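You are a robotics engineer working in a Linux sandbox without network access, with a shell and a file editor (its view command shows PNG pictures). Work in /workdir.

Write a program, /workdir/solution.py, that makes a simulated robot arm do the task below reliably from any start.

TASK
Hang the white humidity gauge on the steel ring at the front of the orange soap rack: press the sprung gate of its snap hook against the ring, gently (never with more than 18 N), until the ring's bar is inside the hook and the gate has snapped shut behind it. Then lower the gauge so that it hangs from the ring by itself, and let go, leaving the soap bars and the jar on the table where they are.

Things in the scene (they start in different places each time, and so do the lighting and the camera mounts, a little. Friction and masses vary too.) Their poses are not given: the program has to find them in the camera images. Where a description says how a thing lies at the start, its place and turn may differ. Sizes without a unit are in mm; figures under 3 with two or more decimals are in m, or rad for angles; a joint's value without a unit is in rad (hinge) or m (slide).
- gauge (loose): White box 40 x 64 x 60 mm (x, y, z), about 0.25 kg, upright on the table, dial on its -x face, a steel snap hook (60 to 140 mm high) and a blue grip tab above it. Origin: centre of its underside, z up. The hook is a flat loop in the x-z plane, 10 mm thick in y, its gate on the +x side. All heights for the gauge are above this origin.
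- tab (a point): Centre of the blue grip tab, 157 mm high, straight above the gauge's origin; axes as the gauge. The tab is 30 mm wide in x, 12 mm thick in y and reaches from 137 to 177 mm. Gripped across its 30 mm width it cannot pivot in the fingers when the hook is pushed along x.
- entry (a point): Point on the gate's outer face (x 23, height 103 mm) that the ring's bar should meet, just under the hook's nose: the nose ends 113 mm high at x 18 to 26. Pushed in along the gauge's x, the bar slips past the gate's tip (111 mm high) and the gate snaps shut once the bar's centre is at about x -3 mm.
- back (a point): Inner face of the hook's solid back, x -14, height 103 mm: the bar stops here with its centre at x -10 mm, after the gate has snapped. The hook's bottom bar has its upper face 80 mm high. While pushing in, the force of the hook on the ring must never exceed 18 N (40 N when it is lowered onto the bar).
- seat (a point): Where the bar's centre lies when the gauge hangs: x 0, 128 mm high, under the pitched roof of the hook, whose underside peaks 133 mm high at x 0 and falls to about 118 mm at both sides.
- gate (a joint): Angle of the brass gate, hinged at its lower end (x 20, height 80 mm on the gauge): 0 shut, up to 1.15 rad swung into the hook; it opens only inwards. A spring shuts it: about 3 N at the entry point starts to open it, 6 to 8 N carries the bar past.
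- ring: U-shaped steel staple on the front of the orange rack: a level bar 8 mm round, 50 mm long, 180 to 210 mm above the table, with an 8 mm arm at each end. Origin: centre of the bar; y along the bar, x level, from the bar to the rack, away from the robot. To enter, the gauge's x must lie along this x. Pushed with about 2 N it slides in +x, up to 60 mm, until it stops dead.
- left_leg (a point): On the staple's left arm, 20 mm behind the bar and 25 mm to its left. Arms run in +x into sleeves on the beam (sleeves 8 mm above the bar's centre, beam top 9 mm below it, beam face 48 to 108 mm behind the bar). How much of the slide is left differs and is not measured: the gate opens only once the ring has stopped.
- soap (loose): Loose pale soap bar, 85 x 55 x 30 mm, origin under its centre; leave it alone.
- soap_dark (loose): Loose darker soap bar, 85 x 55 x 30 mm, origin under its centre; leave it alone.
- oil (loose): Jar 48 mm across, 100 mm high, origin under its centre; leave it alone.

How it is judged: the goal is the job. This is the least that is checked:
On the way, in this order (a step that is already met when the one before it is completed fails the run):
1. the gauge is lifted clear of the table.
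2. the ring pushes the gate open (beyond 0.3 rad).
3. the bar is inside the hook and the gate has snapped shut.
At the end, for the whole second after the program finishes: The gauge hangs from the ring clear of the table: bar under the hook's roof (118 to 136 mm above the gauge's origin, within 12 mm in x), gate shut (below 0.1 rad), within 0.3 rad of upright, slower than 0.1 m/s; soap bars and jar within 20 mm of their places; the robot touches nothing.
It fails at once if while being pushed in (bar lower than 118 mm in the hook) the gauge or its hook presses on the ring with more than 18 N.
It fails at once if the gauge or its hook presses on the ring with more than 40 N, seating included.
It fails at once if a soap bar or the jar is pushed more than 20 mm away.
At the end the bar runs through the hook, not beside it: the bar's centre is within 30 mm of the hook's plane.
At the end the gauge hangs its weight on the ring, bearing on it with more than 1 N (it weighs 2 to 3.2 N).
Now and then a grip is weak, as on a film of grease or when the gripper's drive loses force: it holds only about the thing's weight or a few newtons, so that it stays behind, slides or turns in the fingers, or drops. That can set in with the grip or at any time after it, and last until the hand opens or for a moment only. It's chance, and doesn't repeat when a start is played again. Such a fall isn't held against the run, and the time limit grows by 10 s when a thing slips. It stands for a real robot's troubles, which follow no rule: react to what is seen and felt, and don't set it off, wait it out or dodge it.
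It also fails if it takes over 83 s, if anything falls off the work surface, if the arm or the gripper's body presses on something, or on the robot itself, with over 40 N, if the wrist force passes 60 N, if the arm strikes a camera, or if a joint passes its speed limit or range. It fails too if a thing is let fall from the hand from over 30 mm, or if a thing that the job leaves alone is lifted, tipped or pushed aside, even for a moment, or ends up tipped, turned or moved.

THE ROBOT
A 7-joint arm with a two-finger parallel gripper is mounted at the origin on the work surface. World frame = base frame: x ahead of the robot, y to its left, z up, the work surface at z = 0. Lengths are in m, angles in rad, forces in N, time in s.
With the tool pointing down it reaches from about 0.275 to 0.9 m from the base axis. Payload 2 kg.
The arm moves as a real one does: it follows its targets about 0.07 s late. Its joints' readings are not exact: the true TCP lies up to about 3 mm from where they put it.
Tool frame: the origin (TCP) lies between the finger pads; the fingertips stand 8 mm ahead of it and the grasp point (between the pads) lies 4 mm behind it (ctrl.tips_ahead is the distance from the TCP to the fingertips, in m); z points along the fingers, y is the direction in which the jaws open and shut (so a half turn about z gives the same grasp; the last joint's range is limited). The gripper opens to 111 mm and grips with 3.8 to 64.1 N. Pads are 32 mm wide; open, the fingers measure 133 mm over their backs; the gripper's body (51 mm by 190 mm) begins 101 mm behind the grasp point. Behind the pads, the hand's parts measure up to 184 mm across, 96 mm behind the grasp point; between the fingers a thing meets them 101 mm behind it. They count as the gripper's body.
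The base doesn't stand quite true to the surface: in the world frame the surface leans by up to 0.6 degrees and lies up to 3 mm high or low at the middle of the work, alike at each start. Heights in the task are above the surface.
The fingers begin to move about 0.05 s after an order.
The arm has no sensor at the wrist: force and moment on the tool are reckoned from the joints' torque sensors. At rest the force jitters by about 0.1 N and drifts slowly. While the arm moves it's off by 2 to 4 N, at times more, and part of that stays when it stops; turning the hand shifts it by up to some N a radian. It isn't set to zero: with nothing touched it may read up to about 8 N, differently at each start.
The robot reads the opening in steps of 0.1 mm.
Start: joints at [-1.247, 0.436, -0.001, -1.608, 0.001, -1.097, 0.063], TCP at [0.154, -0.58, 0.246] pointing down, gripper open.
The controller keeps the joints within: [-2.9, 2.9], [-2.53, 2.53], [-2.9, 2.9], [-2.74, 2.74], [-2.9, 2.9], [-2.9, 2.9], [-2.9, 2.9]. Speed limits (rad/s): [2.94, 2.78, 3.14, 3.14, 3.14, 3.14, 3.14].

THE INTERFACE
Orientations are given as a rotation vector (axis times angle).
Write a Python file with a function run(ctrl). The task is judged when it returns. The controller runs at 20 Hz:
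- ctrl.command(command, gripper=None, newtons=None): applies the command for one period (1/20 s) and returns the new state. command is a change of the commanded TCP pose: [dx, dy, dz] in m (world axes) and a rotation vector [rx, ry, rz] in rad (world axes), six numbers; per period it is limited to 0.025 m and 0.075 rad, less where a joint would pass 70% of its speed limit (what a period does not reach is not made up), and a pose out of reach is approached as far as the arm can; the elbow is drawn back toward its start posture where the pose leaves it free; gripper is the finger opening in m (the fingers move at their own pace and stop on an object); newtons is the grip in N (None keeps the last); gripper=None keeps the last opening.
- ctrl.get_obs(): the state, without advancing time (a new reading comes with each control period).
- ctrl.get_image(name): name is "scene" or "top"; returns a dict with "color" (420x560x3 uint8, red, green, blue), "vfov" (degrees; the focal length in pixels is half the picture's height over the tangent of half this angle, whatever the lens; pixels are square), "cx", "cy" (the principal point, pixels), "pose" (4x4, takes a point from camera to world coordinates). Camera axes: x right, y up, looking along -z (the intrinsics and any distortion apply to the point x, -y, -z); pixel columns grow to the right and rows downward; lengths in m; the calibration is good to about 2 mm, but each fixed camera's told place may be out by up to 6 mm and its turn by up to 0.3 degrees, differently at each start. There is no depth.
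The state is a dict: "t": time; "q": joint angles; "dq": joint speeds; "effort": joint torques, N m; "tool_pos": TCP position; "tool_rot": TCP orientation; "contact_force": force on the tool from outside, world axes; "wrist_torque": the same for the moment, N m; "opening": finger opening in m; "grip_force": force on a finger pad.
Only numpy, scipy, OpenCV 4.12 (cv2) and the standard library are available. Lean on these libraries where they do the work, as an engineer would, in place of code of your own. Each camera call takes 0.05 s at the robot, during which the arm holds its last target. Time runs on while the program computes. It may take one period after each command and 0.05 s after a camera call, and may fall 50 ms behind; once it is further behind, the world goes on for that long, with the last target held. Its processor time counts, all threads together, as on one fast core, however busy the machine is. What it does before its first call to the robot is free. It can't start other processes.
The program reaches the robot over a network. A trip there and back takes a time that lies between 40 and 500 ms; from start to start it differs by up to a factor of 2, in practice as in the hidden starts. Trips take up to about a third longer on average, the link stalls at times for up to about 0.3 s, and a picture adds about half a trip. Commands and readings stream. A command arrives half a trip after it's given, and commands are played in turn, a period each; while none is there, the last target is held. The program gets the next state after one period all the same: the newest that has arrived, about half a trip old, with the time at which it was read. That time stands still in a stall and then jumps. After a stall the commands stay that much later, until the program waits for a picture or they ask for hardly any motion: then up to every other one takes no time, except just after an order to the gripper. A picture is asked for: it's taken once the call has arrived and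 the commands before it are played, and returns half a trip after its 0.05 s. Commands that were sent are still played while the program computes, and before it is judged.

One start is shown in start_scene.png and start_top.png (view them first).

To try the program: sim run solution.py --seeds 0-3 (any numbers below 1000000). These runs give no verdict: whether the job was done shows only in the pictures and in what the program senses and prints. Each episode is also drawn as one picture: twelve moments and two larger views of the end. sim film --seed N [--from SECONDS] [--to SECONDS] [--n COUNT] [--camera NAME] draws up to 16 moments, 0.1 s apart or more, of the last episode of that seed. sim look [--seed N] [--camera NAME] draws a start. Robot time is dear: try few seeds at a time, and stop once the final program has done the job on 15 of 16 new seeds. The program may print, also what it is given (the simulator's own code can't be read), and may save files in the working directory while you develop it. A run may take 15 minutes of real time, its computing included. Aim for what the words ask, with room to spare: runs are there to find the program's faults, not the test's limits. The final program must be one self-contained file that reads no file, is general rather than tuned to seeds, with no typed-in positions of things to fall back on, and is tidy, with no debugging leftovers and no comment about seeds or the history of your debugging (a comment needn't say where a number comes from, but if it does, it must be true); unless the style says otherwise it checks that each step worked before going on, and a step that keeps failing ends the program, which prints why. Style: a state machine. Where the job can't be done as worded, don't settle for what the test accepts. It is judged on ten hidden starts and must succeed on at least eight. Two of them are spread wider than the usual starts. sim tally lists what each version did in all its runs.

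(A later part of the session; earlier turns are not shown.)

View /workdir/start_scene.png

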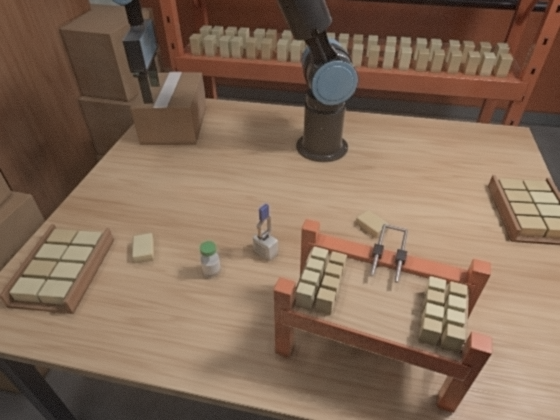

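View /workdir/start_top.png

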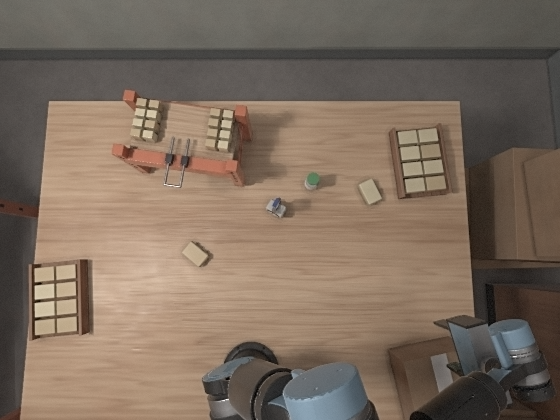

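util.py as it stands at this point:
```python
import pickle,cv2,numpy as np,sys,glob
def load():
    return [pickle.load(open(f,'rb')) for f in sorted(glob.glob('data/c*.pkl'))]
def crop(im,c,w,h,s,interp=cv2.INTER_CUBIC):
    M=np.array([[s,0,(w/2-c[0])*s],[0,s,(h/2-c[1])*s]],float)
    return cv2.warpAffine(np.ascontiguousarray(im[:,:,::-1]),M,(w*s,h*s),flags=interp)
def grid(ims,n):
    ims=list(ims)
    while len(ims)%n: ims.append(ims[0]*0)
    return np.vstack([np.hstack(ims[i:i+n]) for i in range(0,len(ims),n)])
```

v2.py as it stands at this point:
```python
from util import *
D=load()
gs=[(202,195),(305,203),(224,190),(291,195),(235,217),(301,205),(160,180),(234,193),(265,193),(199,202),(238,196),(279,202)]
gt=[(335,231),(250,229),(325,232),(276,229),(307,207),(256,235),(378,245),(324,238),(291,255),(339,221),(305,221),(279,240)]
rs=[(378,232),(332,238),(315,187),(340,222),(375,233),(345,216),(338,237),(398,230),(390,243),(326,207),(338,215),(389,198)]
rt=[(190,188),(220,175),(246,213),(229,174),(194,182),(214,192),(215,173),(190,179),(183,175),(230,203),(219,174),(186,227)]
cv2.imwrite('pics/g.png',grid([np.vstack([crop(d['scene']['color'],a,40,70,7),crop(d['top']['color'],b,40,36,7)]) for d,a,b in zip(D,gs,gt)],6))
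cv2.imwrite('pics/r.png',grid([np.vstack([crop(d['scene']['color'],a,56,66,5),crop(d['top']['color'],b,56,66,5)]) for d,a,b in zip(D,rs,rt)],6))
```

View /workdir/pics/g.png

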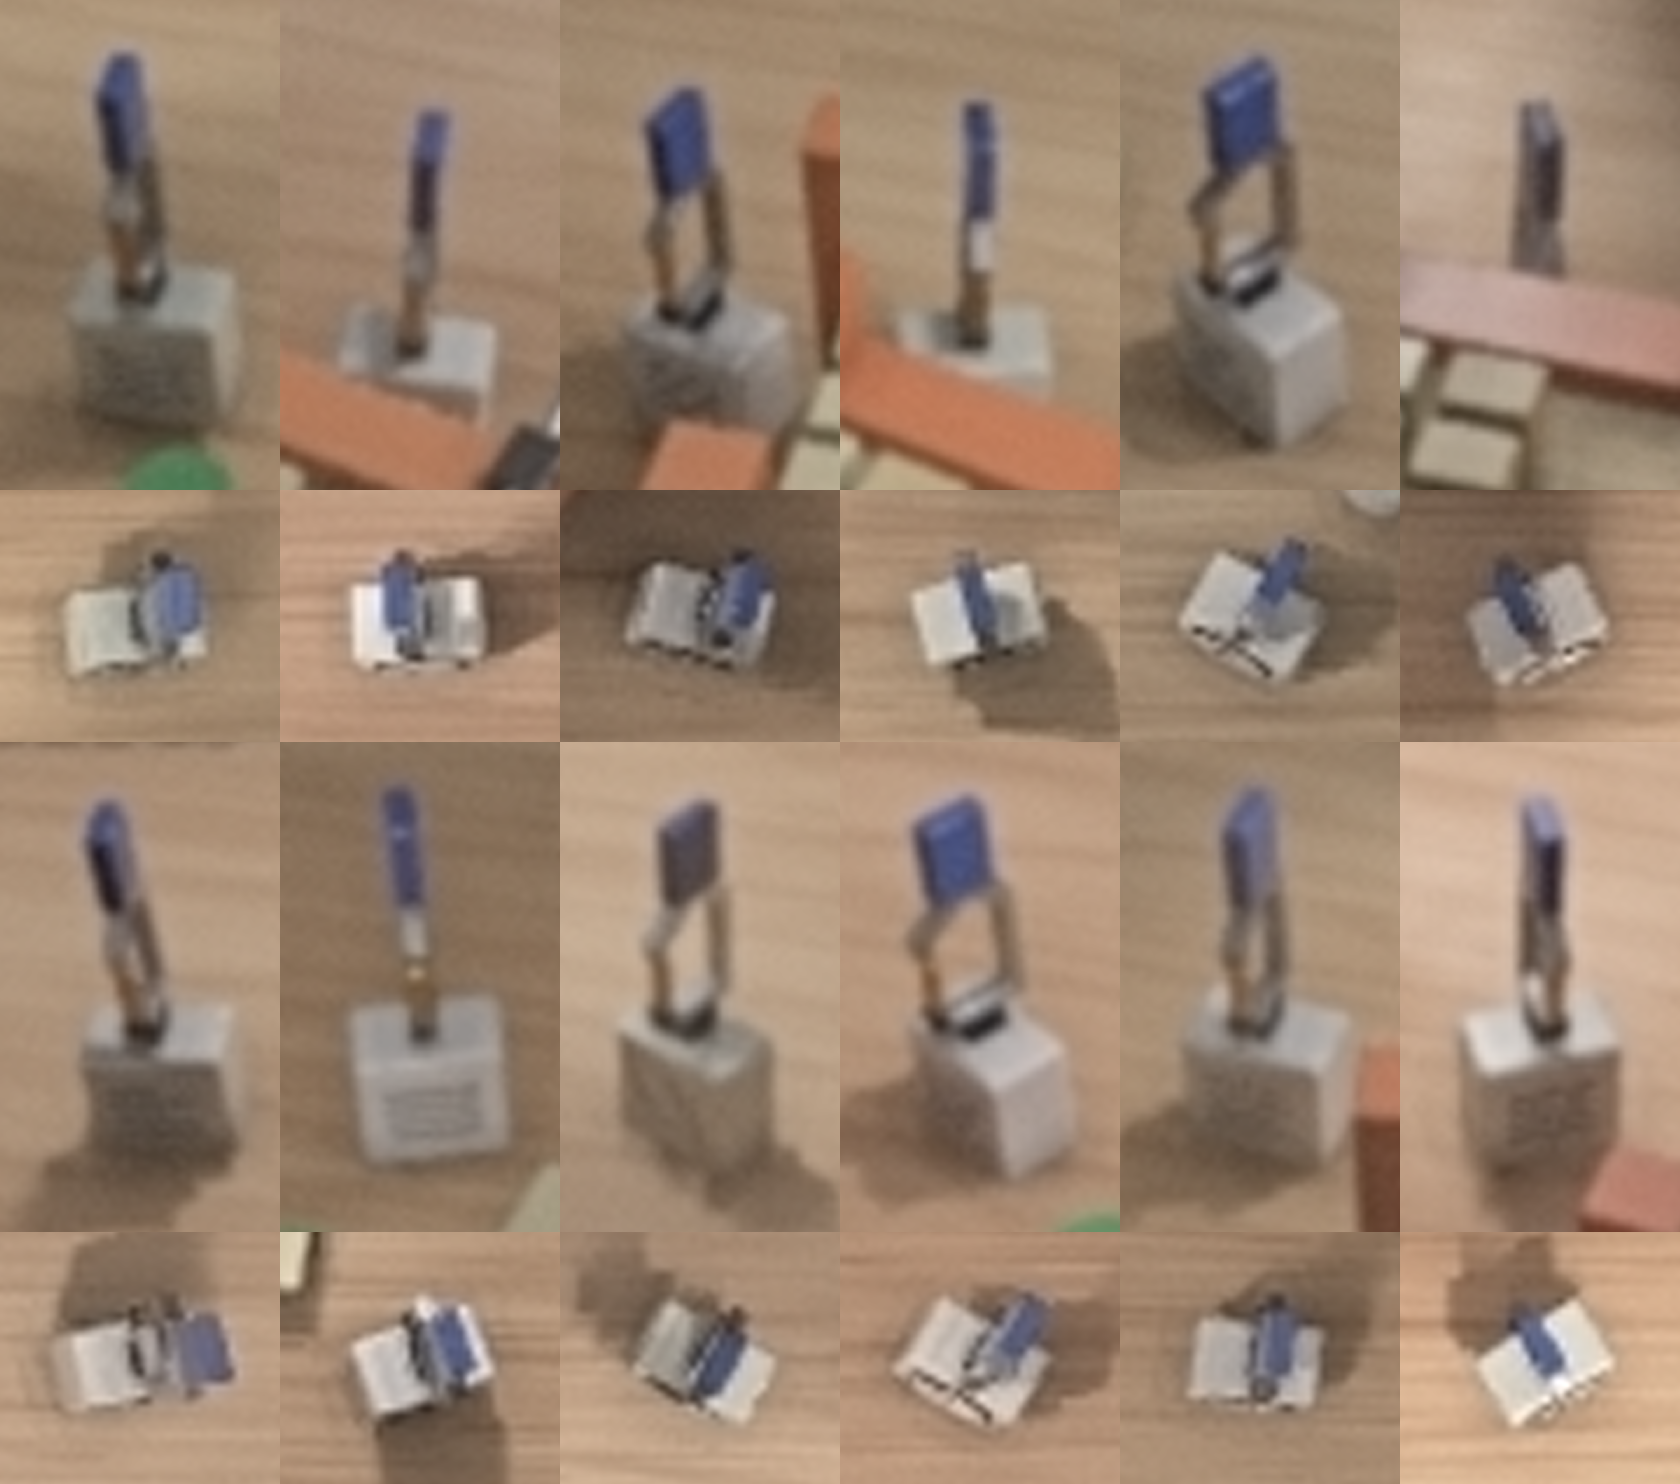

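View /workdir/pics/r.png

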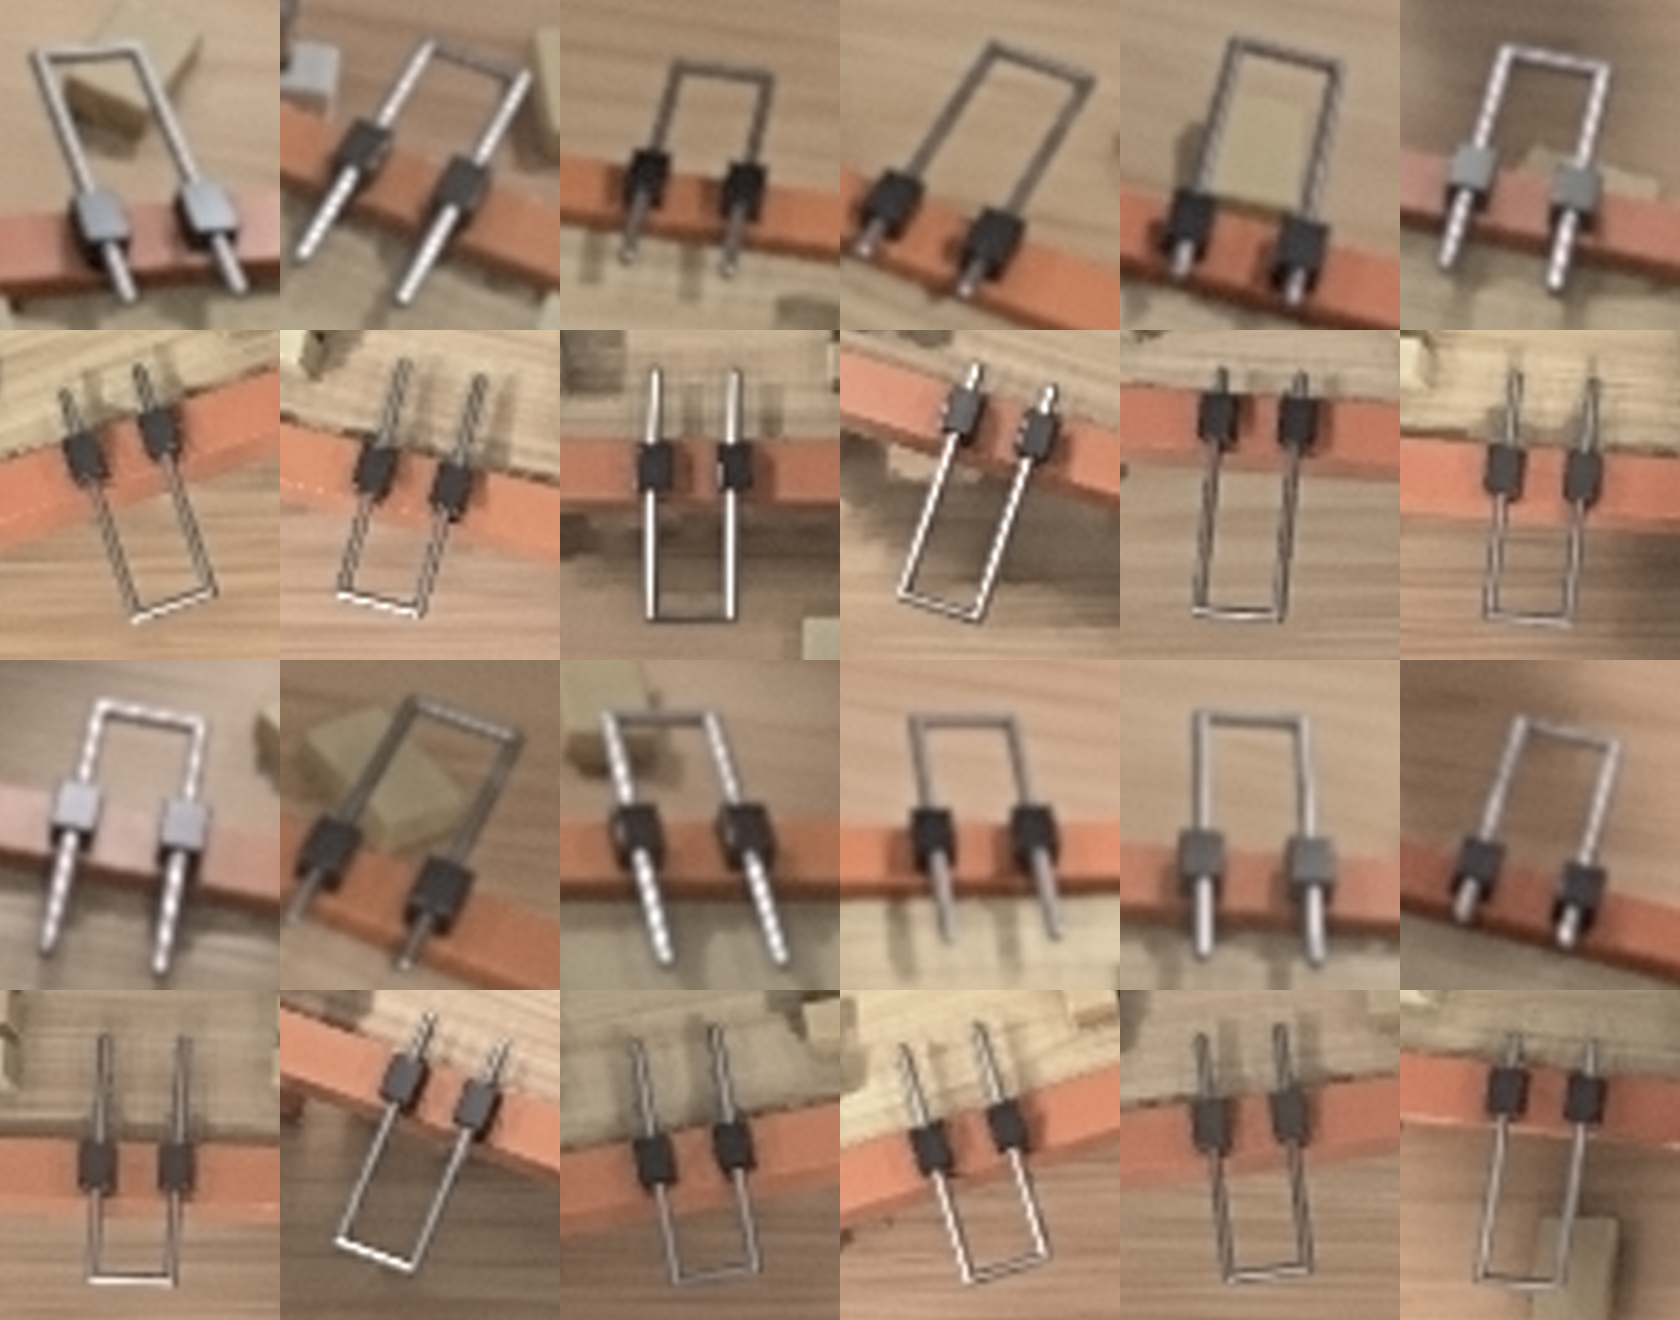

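```bash
cd /workdir; cat > v3.py <<'E'
from util import *
import time
D=load()
def proj(s,P):
    T=s['pose'];c=(P-T[:3,3])@T[:3,:3];f=210/np.tan(np.radians(s['vfov'])/2)
    return np.stack([s['cx']+f*c[...,0]/-c[...,2],s['cy']+f*c[...,1]/c[...,2]],-1)
def bird(s,o,yaw,us,vs):
    U,V=np.meshgrid(us,vs,indexing='ij');c,n=np.cos(yaw),np.sin(yaw)
    P=np.stack([o[0]+c*U-n*V,o[1]+n*U+c*V,o[2]+0*U],-1)
    return cv2.remap(s['color'],proj(s,P).astype('f4'),None,cv2.INTER_CUBIC)
if __name__=='__main__':
  out=[]
  for d in D[:6]:
    for n in('top','scene'):
        b=bird(d[n],(0.7,0.1,0.195),0,np.arange(.3,-.3,-.0015),np.arange(.31,-.31,-.0015))
        out.append(b[:,:,::-1])
  cv2.imwrite('pics/b.png',grid(out,4))
  out=[]
  for d in D[:12]:
    for n in('top','scene'):
        b=bird(d[n],(0.7,0.1,0.195),0,np.arange(.25,-.25,-.002),np.arange(.28,-.28,-.002)).astype('f4')+4
        r,g,bl=cv2.split(b)
        out.append(np.clip(np.dstack([(np.log(bl/r)+.7)*300,(np.log(bl/r)+.7)*300,np.log(r*bl/g/g)*0+np.log(r/g)*400]),0,255).astype('u1'))
  cv2.imwrite('pics/b2.png',grid(out,6))
E
python3 v3.py
```

View /workdir/pics/b.png

View /workdir/pics/b2.png

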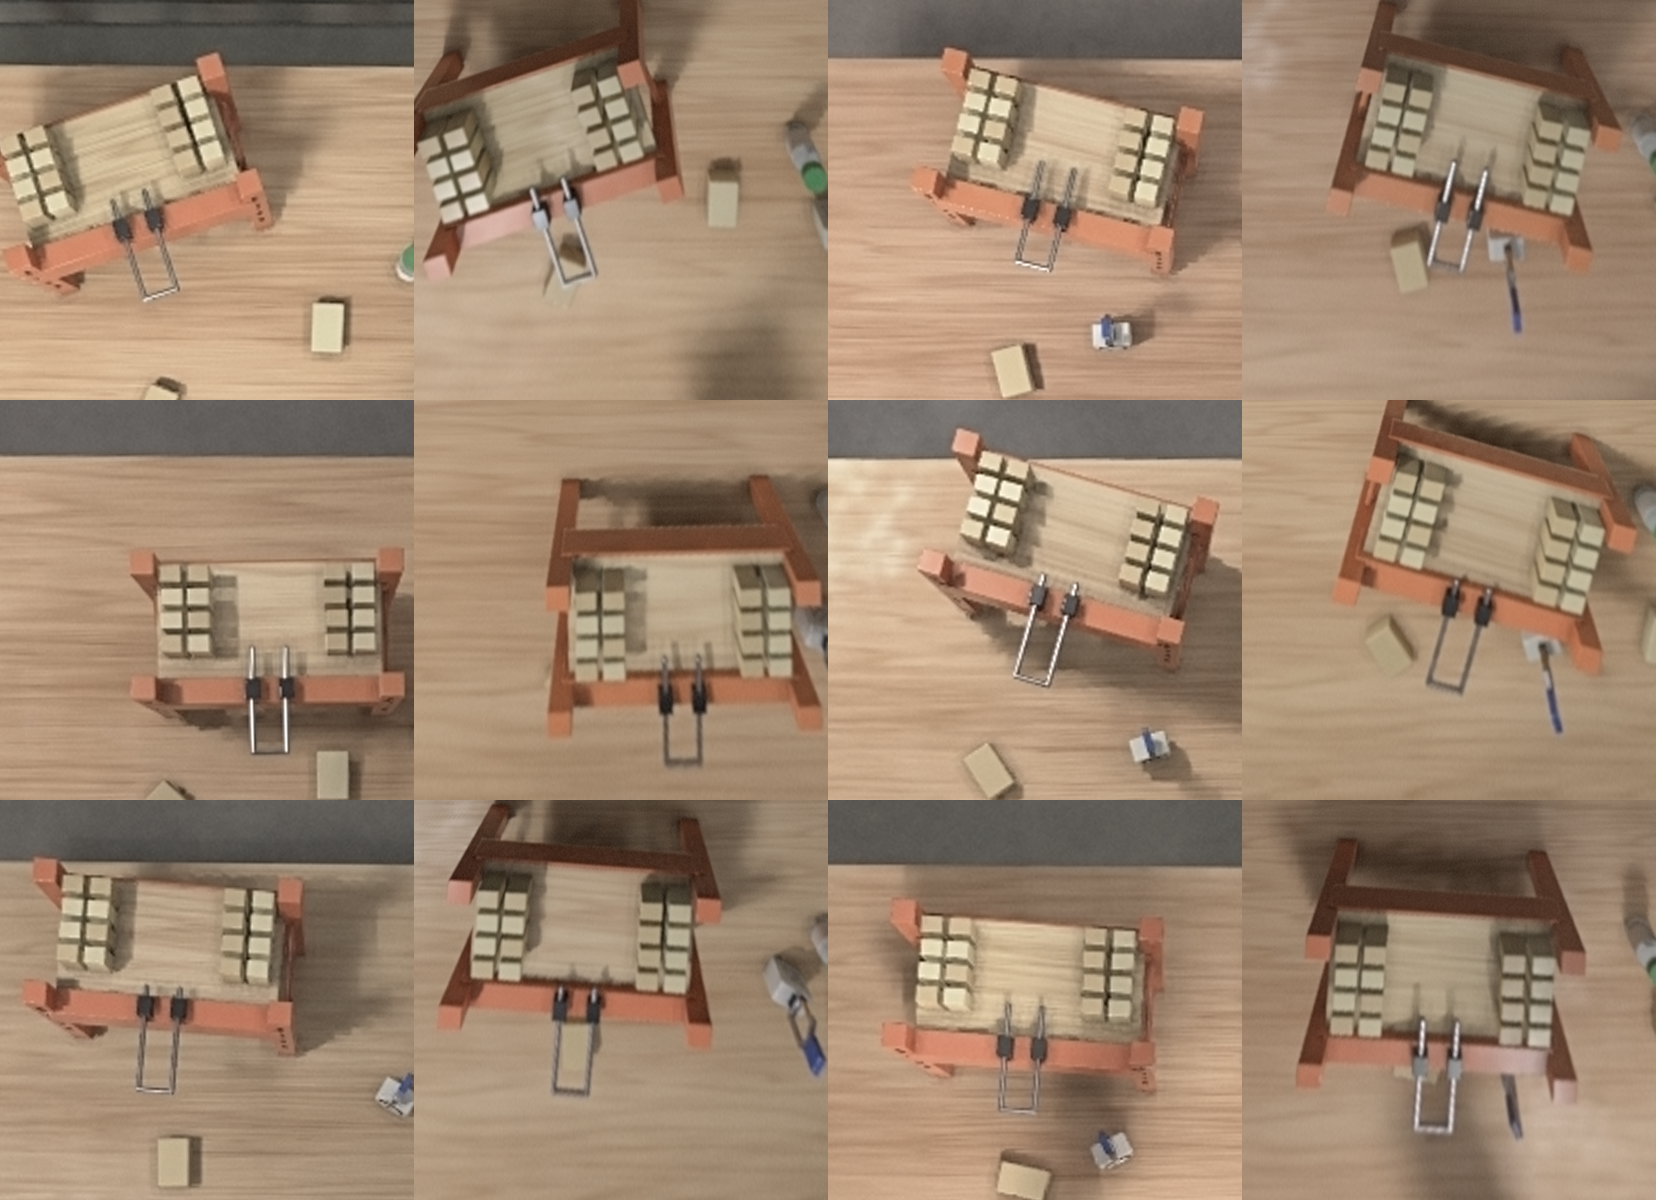

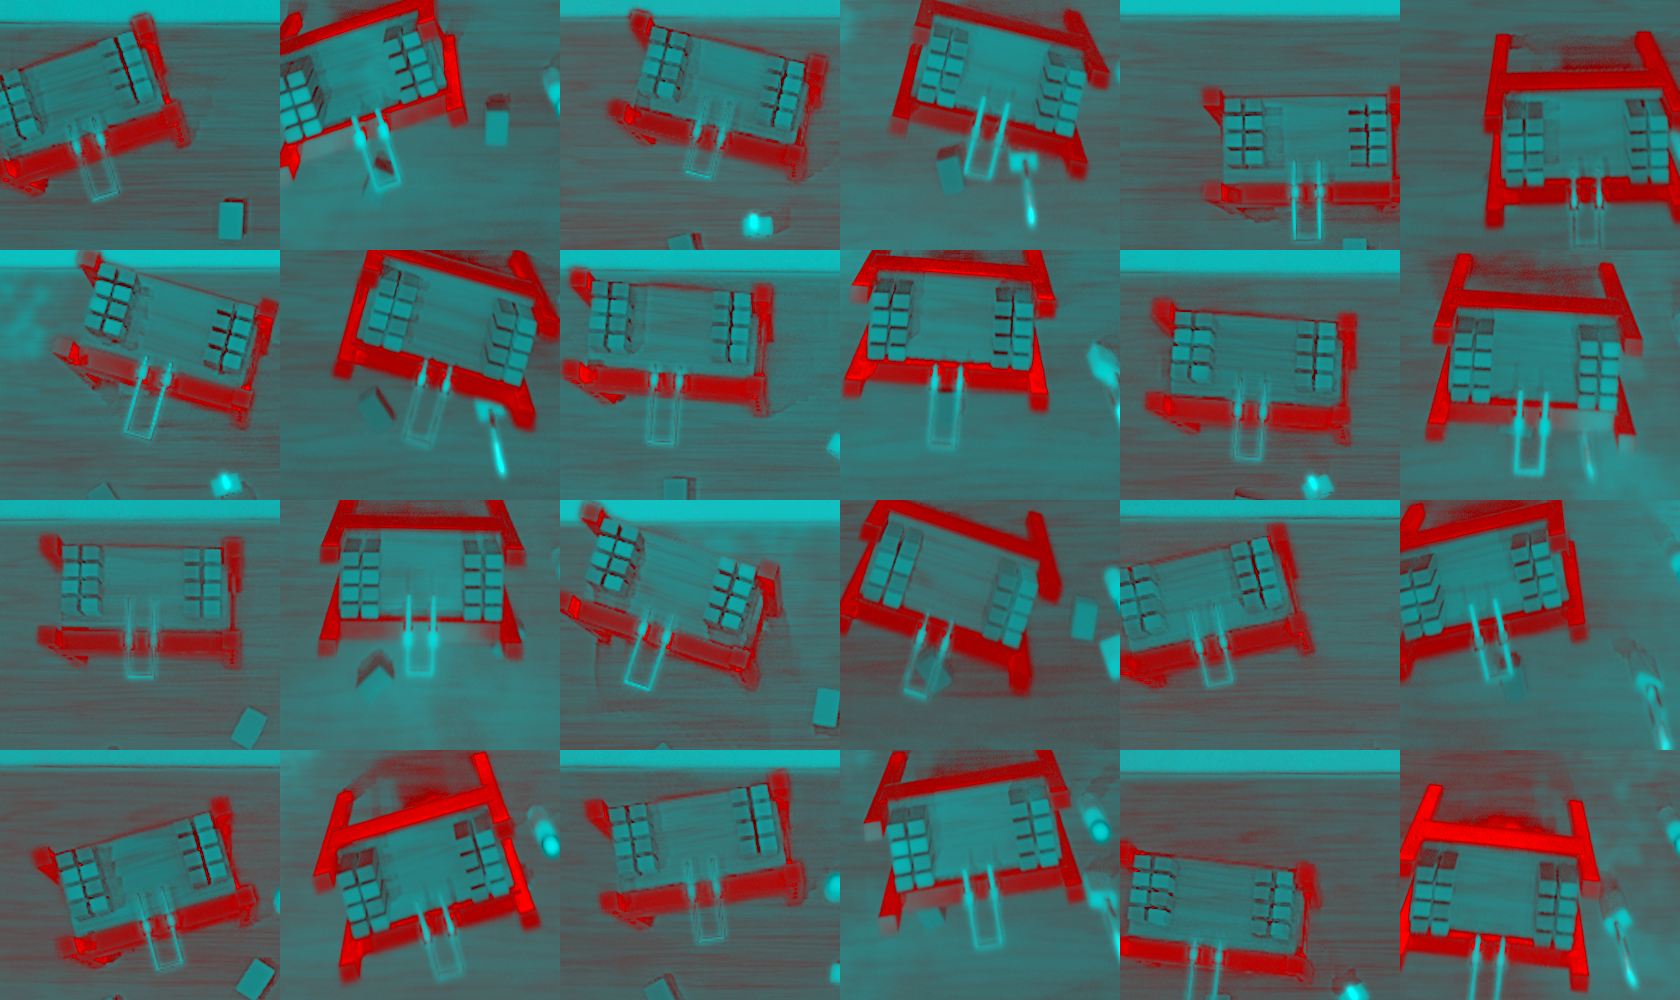

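```bash
cd /workdir; cat > vis.py <<'E'
import cv2
import numpy as np
from scipy.optimize import least_squares, minimize
from scipy.spatial import ConvexHull
from scipy.spatial.transform import Rotation

cv2.setNumThreads(1)
MM = 1e-3
UP = np.array([0.0, 0.0, 1.0])


def yawed(yaw):
    c, s = np.cos(yaw), np.sin(yaw)
    return np.array([[c, -s, 0], [s, c, 0], [0, 0, 1.0]])


class Prism:
    """A convex x-z outline (mm, counter-clockwise) extruded from y0 to y1."""

    def __init__(self, outline, y0, y1):
        a, b = (np.array([(x, y, z) for x, z in outline]) * MM for y in (y0, y1))
        an, bn = np.roll(a, -1, 0), np.roll(b, -1, 0)
        self.edges = list(zip(a, an)) + list(zip(b, bn)) + list(zip(a, b))
        self.planes = np.unique(ConvexHull(np.vstack([a, b])).equations.round(9), axis=0)

    def hides(self, points, eye):
        """Which points lie behind or inside the prism, seen from the eye."""
        depth = points @ self.planes[:, :3].T + self.planes[:, 3] + 0.1 * MM
        rate = (eye - points) @ self.planes[:, :3].T + 1e-12
        cross = -depth / rate
        enter = np.where(rate < 0, cross, 0).max(1).clip(0)
        leave = np.where(rate > 0, cross, 1).min(1)
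        return enter < leave


def block(x0, x1, y0, y1, z0, z1):
    return Prism([(x0, z0), (x1, z0), (x1, z1), (x0, z1)], y0, y1)


def sample_edges(edges, solids, eye):
    """Visible points along the edges, 2.5 mm apart, and the edges' directions there."""
    points, along = [], []
    for a, b in edges:
        length = np.linalg.norm(b - a)
        n = max(1, int(length / (2.5 * MM)))
        points.append(a + np.outer((np.arange(n) + 0.5) / n, b - a))
        along.append(np.tile((b - a) / length, (n, 1)))
    points, along = np.vstack(points), np.vstack(along)
    seen = ~np.any([s.hides(points, eye) for s in solids], 0)
    return points[seen], along[seen]


class View:
    """One picture with its camera model and colour gradients."""

    def __init__(self, shot):
        self.rgb = shot["color"]
        self.turn, self.eye = shot["pose"][:3, :3], shot["pose"][:3, 3]
        self.focal = self.rgb.shape[0] / 2 / np.tan(np.radians(shot["vfov"]) / 2)
        self.centre = np.array([shot["cx"], shot["cy"]])
        self.log = np.log(self.rgb.astype(np.float32) + 12)
        r, g, b = cv2.split(self.log)
        colour = cv2.merge([(r + 2 * g + b) / 4, 2 * (r - g), 2 * (b - g)])
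        self.slope = [cv2.Scharr(colour, -1, *axis, scale=1 / 32) for axis in ((1, 0), (0, 1))]

    def project(self, points):
        c = (points - self.eye) @ self.turn
        return self.centre + self.focal * c[..., :2] / c[..., 2:] * (-1, 1)

    def at_height(self, pixel, z):
        u, v = (pixel - self.centre) / self.focal
        ray = self.turn @ (u, -v, -1)
        return self.eye + ray * (z - self.eye[2]) / ray[2]

    def look_up(self, image, pixels):
        return cv2.remap(image, pixels.astype(np.float32), None, cv2.INTER_CUBIC)

    def edge_score(self, points, along, shifts=np.zeros((1, 2))):
        """Mean contrast across the model's edges, for each shift in pixels."""
        pixels = self.project(points)
        tangent = self.project(points + along * MM) - pixels
        length = np.linalg.norm(tangent, axis=1)
        tangent = (tangent / length[:, None]).astype(np.float32)
        du, dv = (self.look_up(s, pixels + shifts[:, None]) for s in self.slope)
        across = np.linalg.norm(du * tangent[:, 1:] - dv * tangent[:, :1], axis=2)
        slanted = np.linalg.norm(du * tangent[:, :1] + dv * tangent[:, 1:], axis=2)
        return (across / (0.12 + across + slanted)) @ length / length.sum()


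def pixel_window(radius, step=1.0):
    r = np.arange(-radius, radius + step / 2, step)
    return np.stack(np.meshgrid(r, r), -1).reshape(-1, 2)


def climb(score, start, steps):
    """Local maximum of score near start; steps gives the scale of each parameter."""
    start, n = np.asarray(start, float), len(start)
    best = minimize(lambda p: -score(start + p * steps), np.zeros(n), method="Nelder-Mead",
                    options=dict(initial_simplex=np.vstack([np.zeros(n), np.eye(n)]),
                                 xatol=0.03, fatol=1e-4, maxfev=400))
    return start + best.x * steps, -best.fun

DIM=dict(sl=13,sw=9,sh=8,bf=15,bb=15,L=155,px=0,pw=16,py=185,ph=40)

def rack_model(eye, reach, d=DIM):
    sleeves = [block(-d['sl'], d['sl'], y - d['sw'], y + d['sw'], -8, 8) for y in (-25, 25)]
    beam = block(-d['bf'], d['bb'], -165, 165, -50, -9)
    edges = [e for s in sleeves for e in s.edges]
    edges += [(np.array([x, -70, -9]) * MM, np.array([x, 70, -9]) * MM) for x in (-d['bf'], d['bb'])]
    r=reach/MM
    rods = [((-r, y, 0), (d['L'] - r, y, 0)) for y in (-25, 25)] + [((-r, -25, 0), (-r, 25, 0))]
    for a, b in np.array(rods) * MM:
        side = np.cross(b - a, eye - a)
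        side *= 4 * MM / np.linalg.norm(side)
        edges += [(a + side, b + side), (a - side, b - side)]
    return sample_edges(edges, sleeves + [beam], eye)


def spot_rack(top):
    """Rough place and turn of the sleeves: a gap pair in a long orange beam."""
    cell, height = 4 * MM, 0.195
    xs, ys = np.arange(0.2, 1.15, cell), np.arange(-0.75, 0.75, cell)
    plane = np.stack(np.meshgrid(xs, ys, [height], indexing="ij"), -1)[:, :, 0]
    red = top.look_up(top.log[..., 0] - top.log[..., 1], top.project(plane))
    red = np.clip(red - np.median(red[red > 0.1]), -0.15, 0.25)
    r = np.arange(-45, 46) * cell
    x, y = np.meshgrid(r, r, indexing="ij")
    best = (-np.inf,)
    for yaw in np.arange(-1.2, 1.21, 0.06):
        u, v = x * np.cos(yaw) + y * np.sin(yaw), np.abs(y * np.cos(yaw) - x * np.sin(yaw))
        sleeve = (np.abs(u) < 0.013) & (np.abs(v - 0.025) < 0.009)
        beam = (np.abs(u) < 0.016) & (v < 0.17) & ~sleeve
        beside = (np.abs(np.abs(u) - 0.04) < 0.012) & (v < 0.14)
        kernel = 2 * beam / beam.sum() - sleeve / sleeve.sum() - beside / beside.sum()
        match = cv2.filter2D(red, -1, kernel.astype(np.float32))
        i = np.unravel_index(match.argmax(), match.shape)
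        if match[i] > best[0]:
            best = (match[i], plane[i], yaw)
    return best


def fit_rack(top, scene, d=DIM, init=None):
    def placed(model, origin, yaw):
        R = yawed(yaw)
        return model[0] @ R.T + origin, model[1] @ R.T
    def model(view, origin, yaw, reach):
        return rack_model((view.eye - origin) @ yawed(yaw), reach, d)
    if init is None:
        q, origin, yaw = spot_rack(top)
        m = model(top, origin, yaw, 0.09)
        shifts = pixel_window(4)
        tries = [(top.edge_score(*placed(m, origin, a), shifts), a) for a in yaw + np.arange(-3, 4) * 0.025]
        scores, yaw = max(tries, key=lambda t: t[0].max())
        origin = top.at_height(top.project(origin) + shifts[scores.argmax()], origin[2])
        m = model(scene, origin, yaw, 0.09)
        shifts = pixel_window(11)
        shift = shifts[scene.edge_score(*placed(m, origin, yaw), shifts).argmax()]
        target, pixel = scene.project(origin) + shift, top.project(origin)
        origin = min((top.at_height(pixel, z) for z in np.arange(0.15, 0.24, MM)),
                     key=lambda p: abs(scene.project(p)[1] - target[1]))
        skew = target[0] - scene.project(origin)[0]
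        reach=None
    else:
        origin,yaw,skew,reach=init
    def score(models, p):
        return (top.edge_score(*placed(models[0], p[:3], p[3]))[0]
                + scene.edge_score(*placed(models[1], p[:3], p[3]), np.array([[p[4], 0]]))[0]) / 2
    p = np.r_[origin, yaw, skew]
    for it in range(2):
        def both(r): return [model(v, p[:3], p[3], r) for v in (top, scene)]
        cands = np.arange(0.055, 0.135, 2*MM) if reach is None else reach + np.arange(-2,2.1,.5)*MM
        reach = max(cands, key=lambda r: score(both(r), p))
        models = both(reach)
        p, s = climb(lambda p: score(models, p), p, np.array([MM, MM, MM, 0.01, 0.4]))
    return p, reach, s, [placed(m,p[:3],p[3]) for m in models]
E
cat > t1.py <<'E'
from util import *
from vis import *
import time
D=load()
def draw(v,pts,sh,w,h,s,c=None):
    px=v.project(pts)+sh; c=(px.max(0)+px.min(0))/2 if c is None else c
    im=crop(v.rgb,c,w,h,s)
    for q in (px-c+[w/2,h/2])*s: cv2.circle(im,(int(round(q[0])),int(round(q[1]))),1,(0,255,0),-1)
    return im
if __name__=='__main__':
  out=[];I=[]
  for d in D:
    t=time.process_time()
    top,sc=View(d['top']),View(d['scene'])
    p,r,s,m=fit_rack(top,sc); print(spot_rack(top)[0],p.round(4),round(r,4),round(s,3),round(time.process_time()-t,2))
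    p2,r2,_,_=fit_rack(View(d['top2']),View(d['scene2'])); print('     ',((p2-p)*1e3).round(1),r2-r)
    I.append((p[:3],p[3],p[4],r))
    out.append(np.vstack([draw(sc,m[1][0],[p[4],0],56,66,5),draw(top,m[0][0],0,56,66,5)]))
  pickle.dump(I,open('init.pk','wb'))
  cv2.imwrite('pics/r.png',grid(out,6))
E
python3 t1.py
```

View /workdir/pics/r.png

```text
0.431658 [ 0.6687  0.2097  0.1755  0.345  -4.5688] 0.113 0.427 1.89
      [ 5.000e-01 -6.000e-01  1.800e+00 -1.840e+01  7.855e+02] -0.0020000000000000018
0.37585923 [ 0.6833  0.0831  0.1928 -0.244   0.865 ] 0.085 0.444 1.78
      [ -0.2   0.3  -0.1   0.6 -49.4] -0.0005000000000000004
0.40489474 [0.5664 0.0073 0.2064 0.0155 1.1118] 0.0955 0.507 1.75
      [-0.1 -0.1  0.6 -1.  86.3] 0.0
0.40104178 [ 0.6944  0.0733  0.2012 -0.2758  0.2338] 0.1205 0.501 1.78
      [-0.   0.   0.  -0.3  7.6] 0.0
0.42398217 [ 0.6841  0.1627  0.219  -0.0649  1.5504] 0.0945 0.379 1.79
      [    7.2     4.7   -23.9    -3.8 -1972.3] 0.03450000000000003
0.44453892 [ 0.6269  0.1149  0.2105 -0.0629  0.9588] 0.1025 0.433 1.77
      [ 2.0000e-01  3.1000e+00  7.0000e-01 -4.3000e+00 -1.3265e+03] 0.0005000000000000004
0.3080798 [ 0.674   0.1014  0.1842 -0.0146 -0.7629] 0.0755 0.421 1.6
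      [  0.    0.1  -0.1   0.4 -44.5] 0.0
0.372591 [ 0.68    0.1897  0.2035 -0.3247  1.8031] 0.108 0.448 1.46
      [ 0.1  0.   0.   0.8 47.4] 0.0
0.38499126 [0.6653 0.2003 0.1824 0.2115 0.4937] 0.0825 0.457 1.9
      [  0.1   0.1  -0.    0.1 -42.6] 0.0
0.3905814 [0.6036 0.0642 0.204  0.2662 0.2717] 0.09 0.444 1.92
      [-0.1 -0.2 -0.1 -1.2 77.4] 0.0
0.4063335 [0.6707 0.0928 0.1999 0.1508 3.2627] 0.1015 0.414 1.77
      [ 0.2 -0.  -0.   1.  34.1] 0.0
0.46024773 [ 0.5396  0.2081  0.1953 -0.1104 -2.1243] 0.117 0.448 1.8
      [ 0.4 -0.  -0.4 -1.  -4.6] 0.0005000000000000004
```

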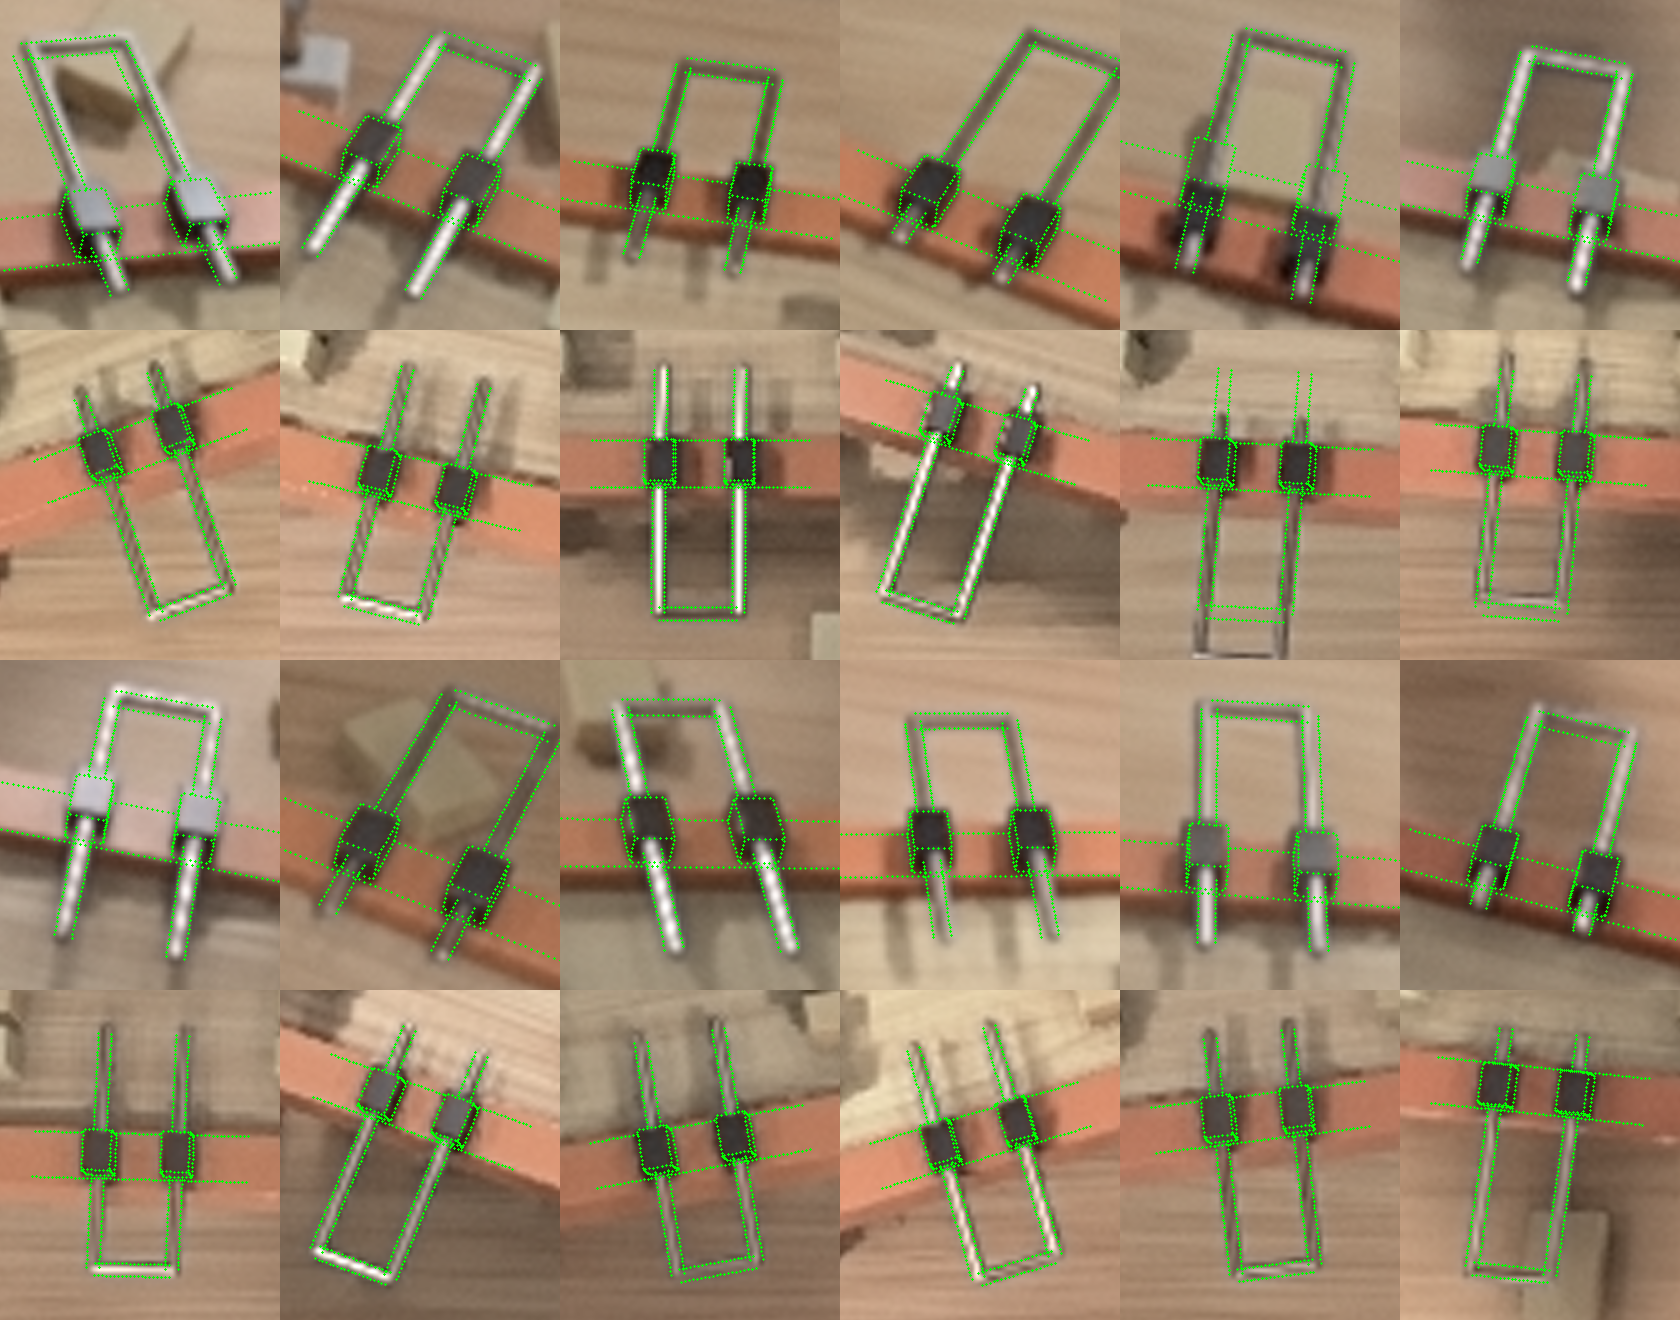

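```bash
cd /workdir; cat > t2.py <<'E'
from t1 import *
from v3 import bird
I=pickle.load(open('init.pk','rb'))
I[4]=(I[4][0]+[.0072,.0047,-.0239],I[4][1],-.4,.129)
out=[]
for k,(d,(o,yaw,sk,r)) in enumerate(zip(D,I)):
    if k in(2,3,4,9,11,6):
        for n in ('top','scene'):
            v=View(d[n]); R=yawed(yaw); eye=(v.eye-o)@R
            so=[block(-16,16,y-16,y+16,-100,30) for y in(-185,185)]+[block(-15,15,-169,169,-45,-9)]
            P,_=sample_edges([e for s in so for e in s.edges],so,eye)
            out.append(draw(v,P@R.T+o,[sk*(n=='scene'),0],210,70,4))
cv2.imwrite('pics/r.png',grid(out,2))
E
python3 t2.py
```

View /workdir/pics/r.png

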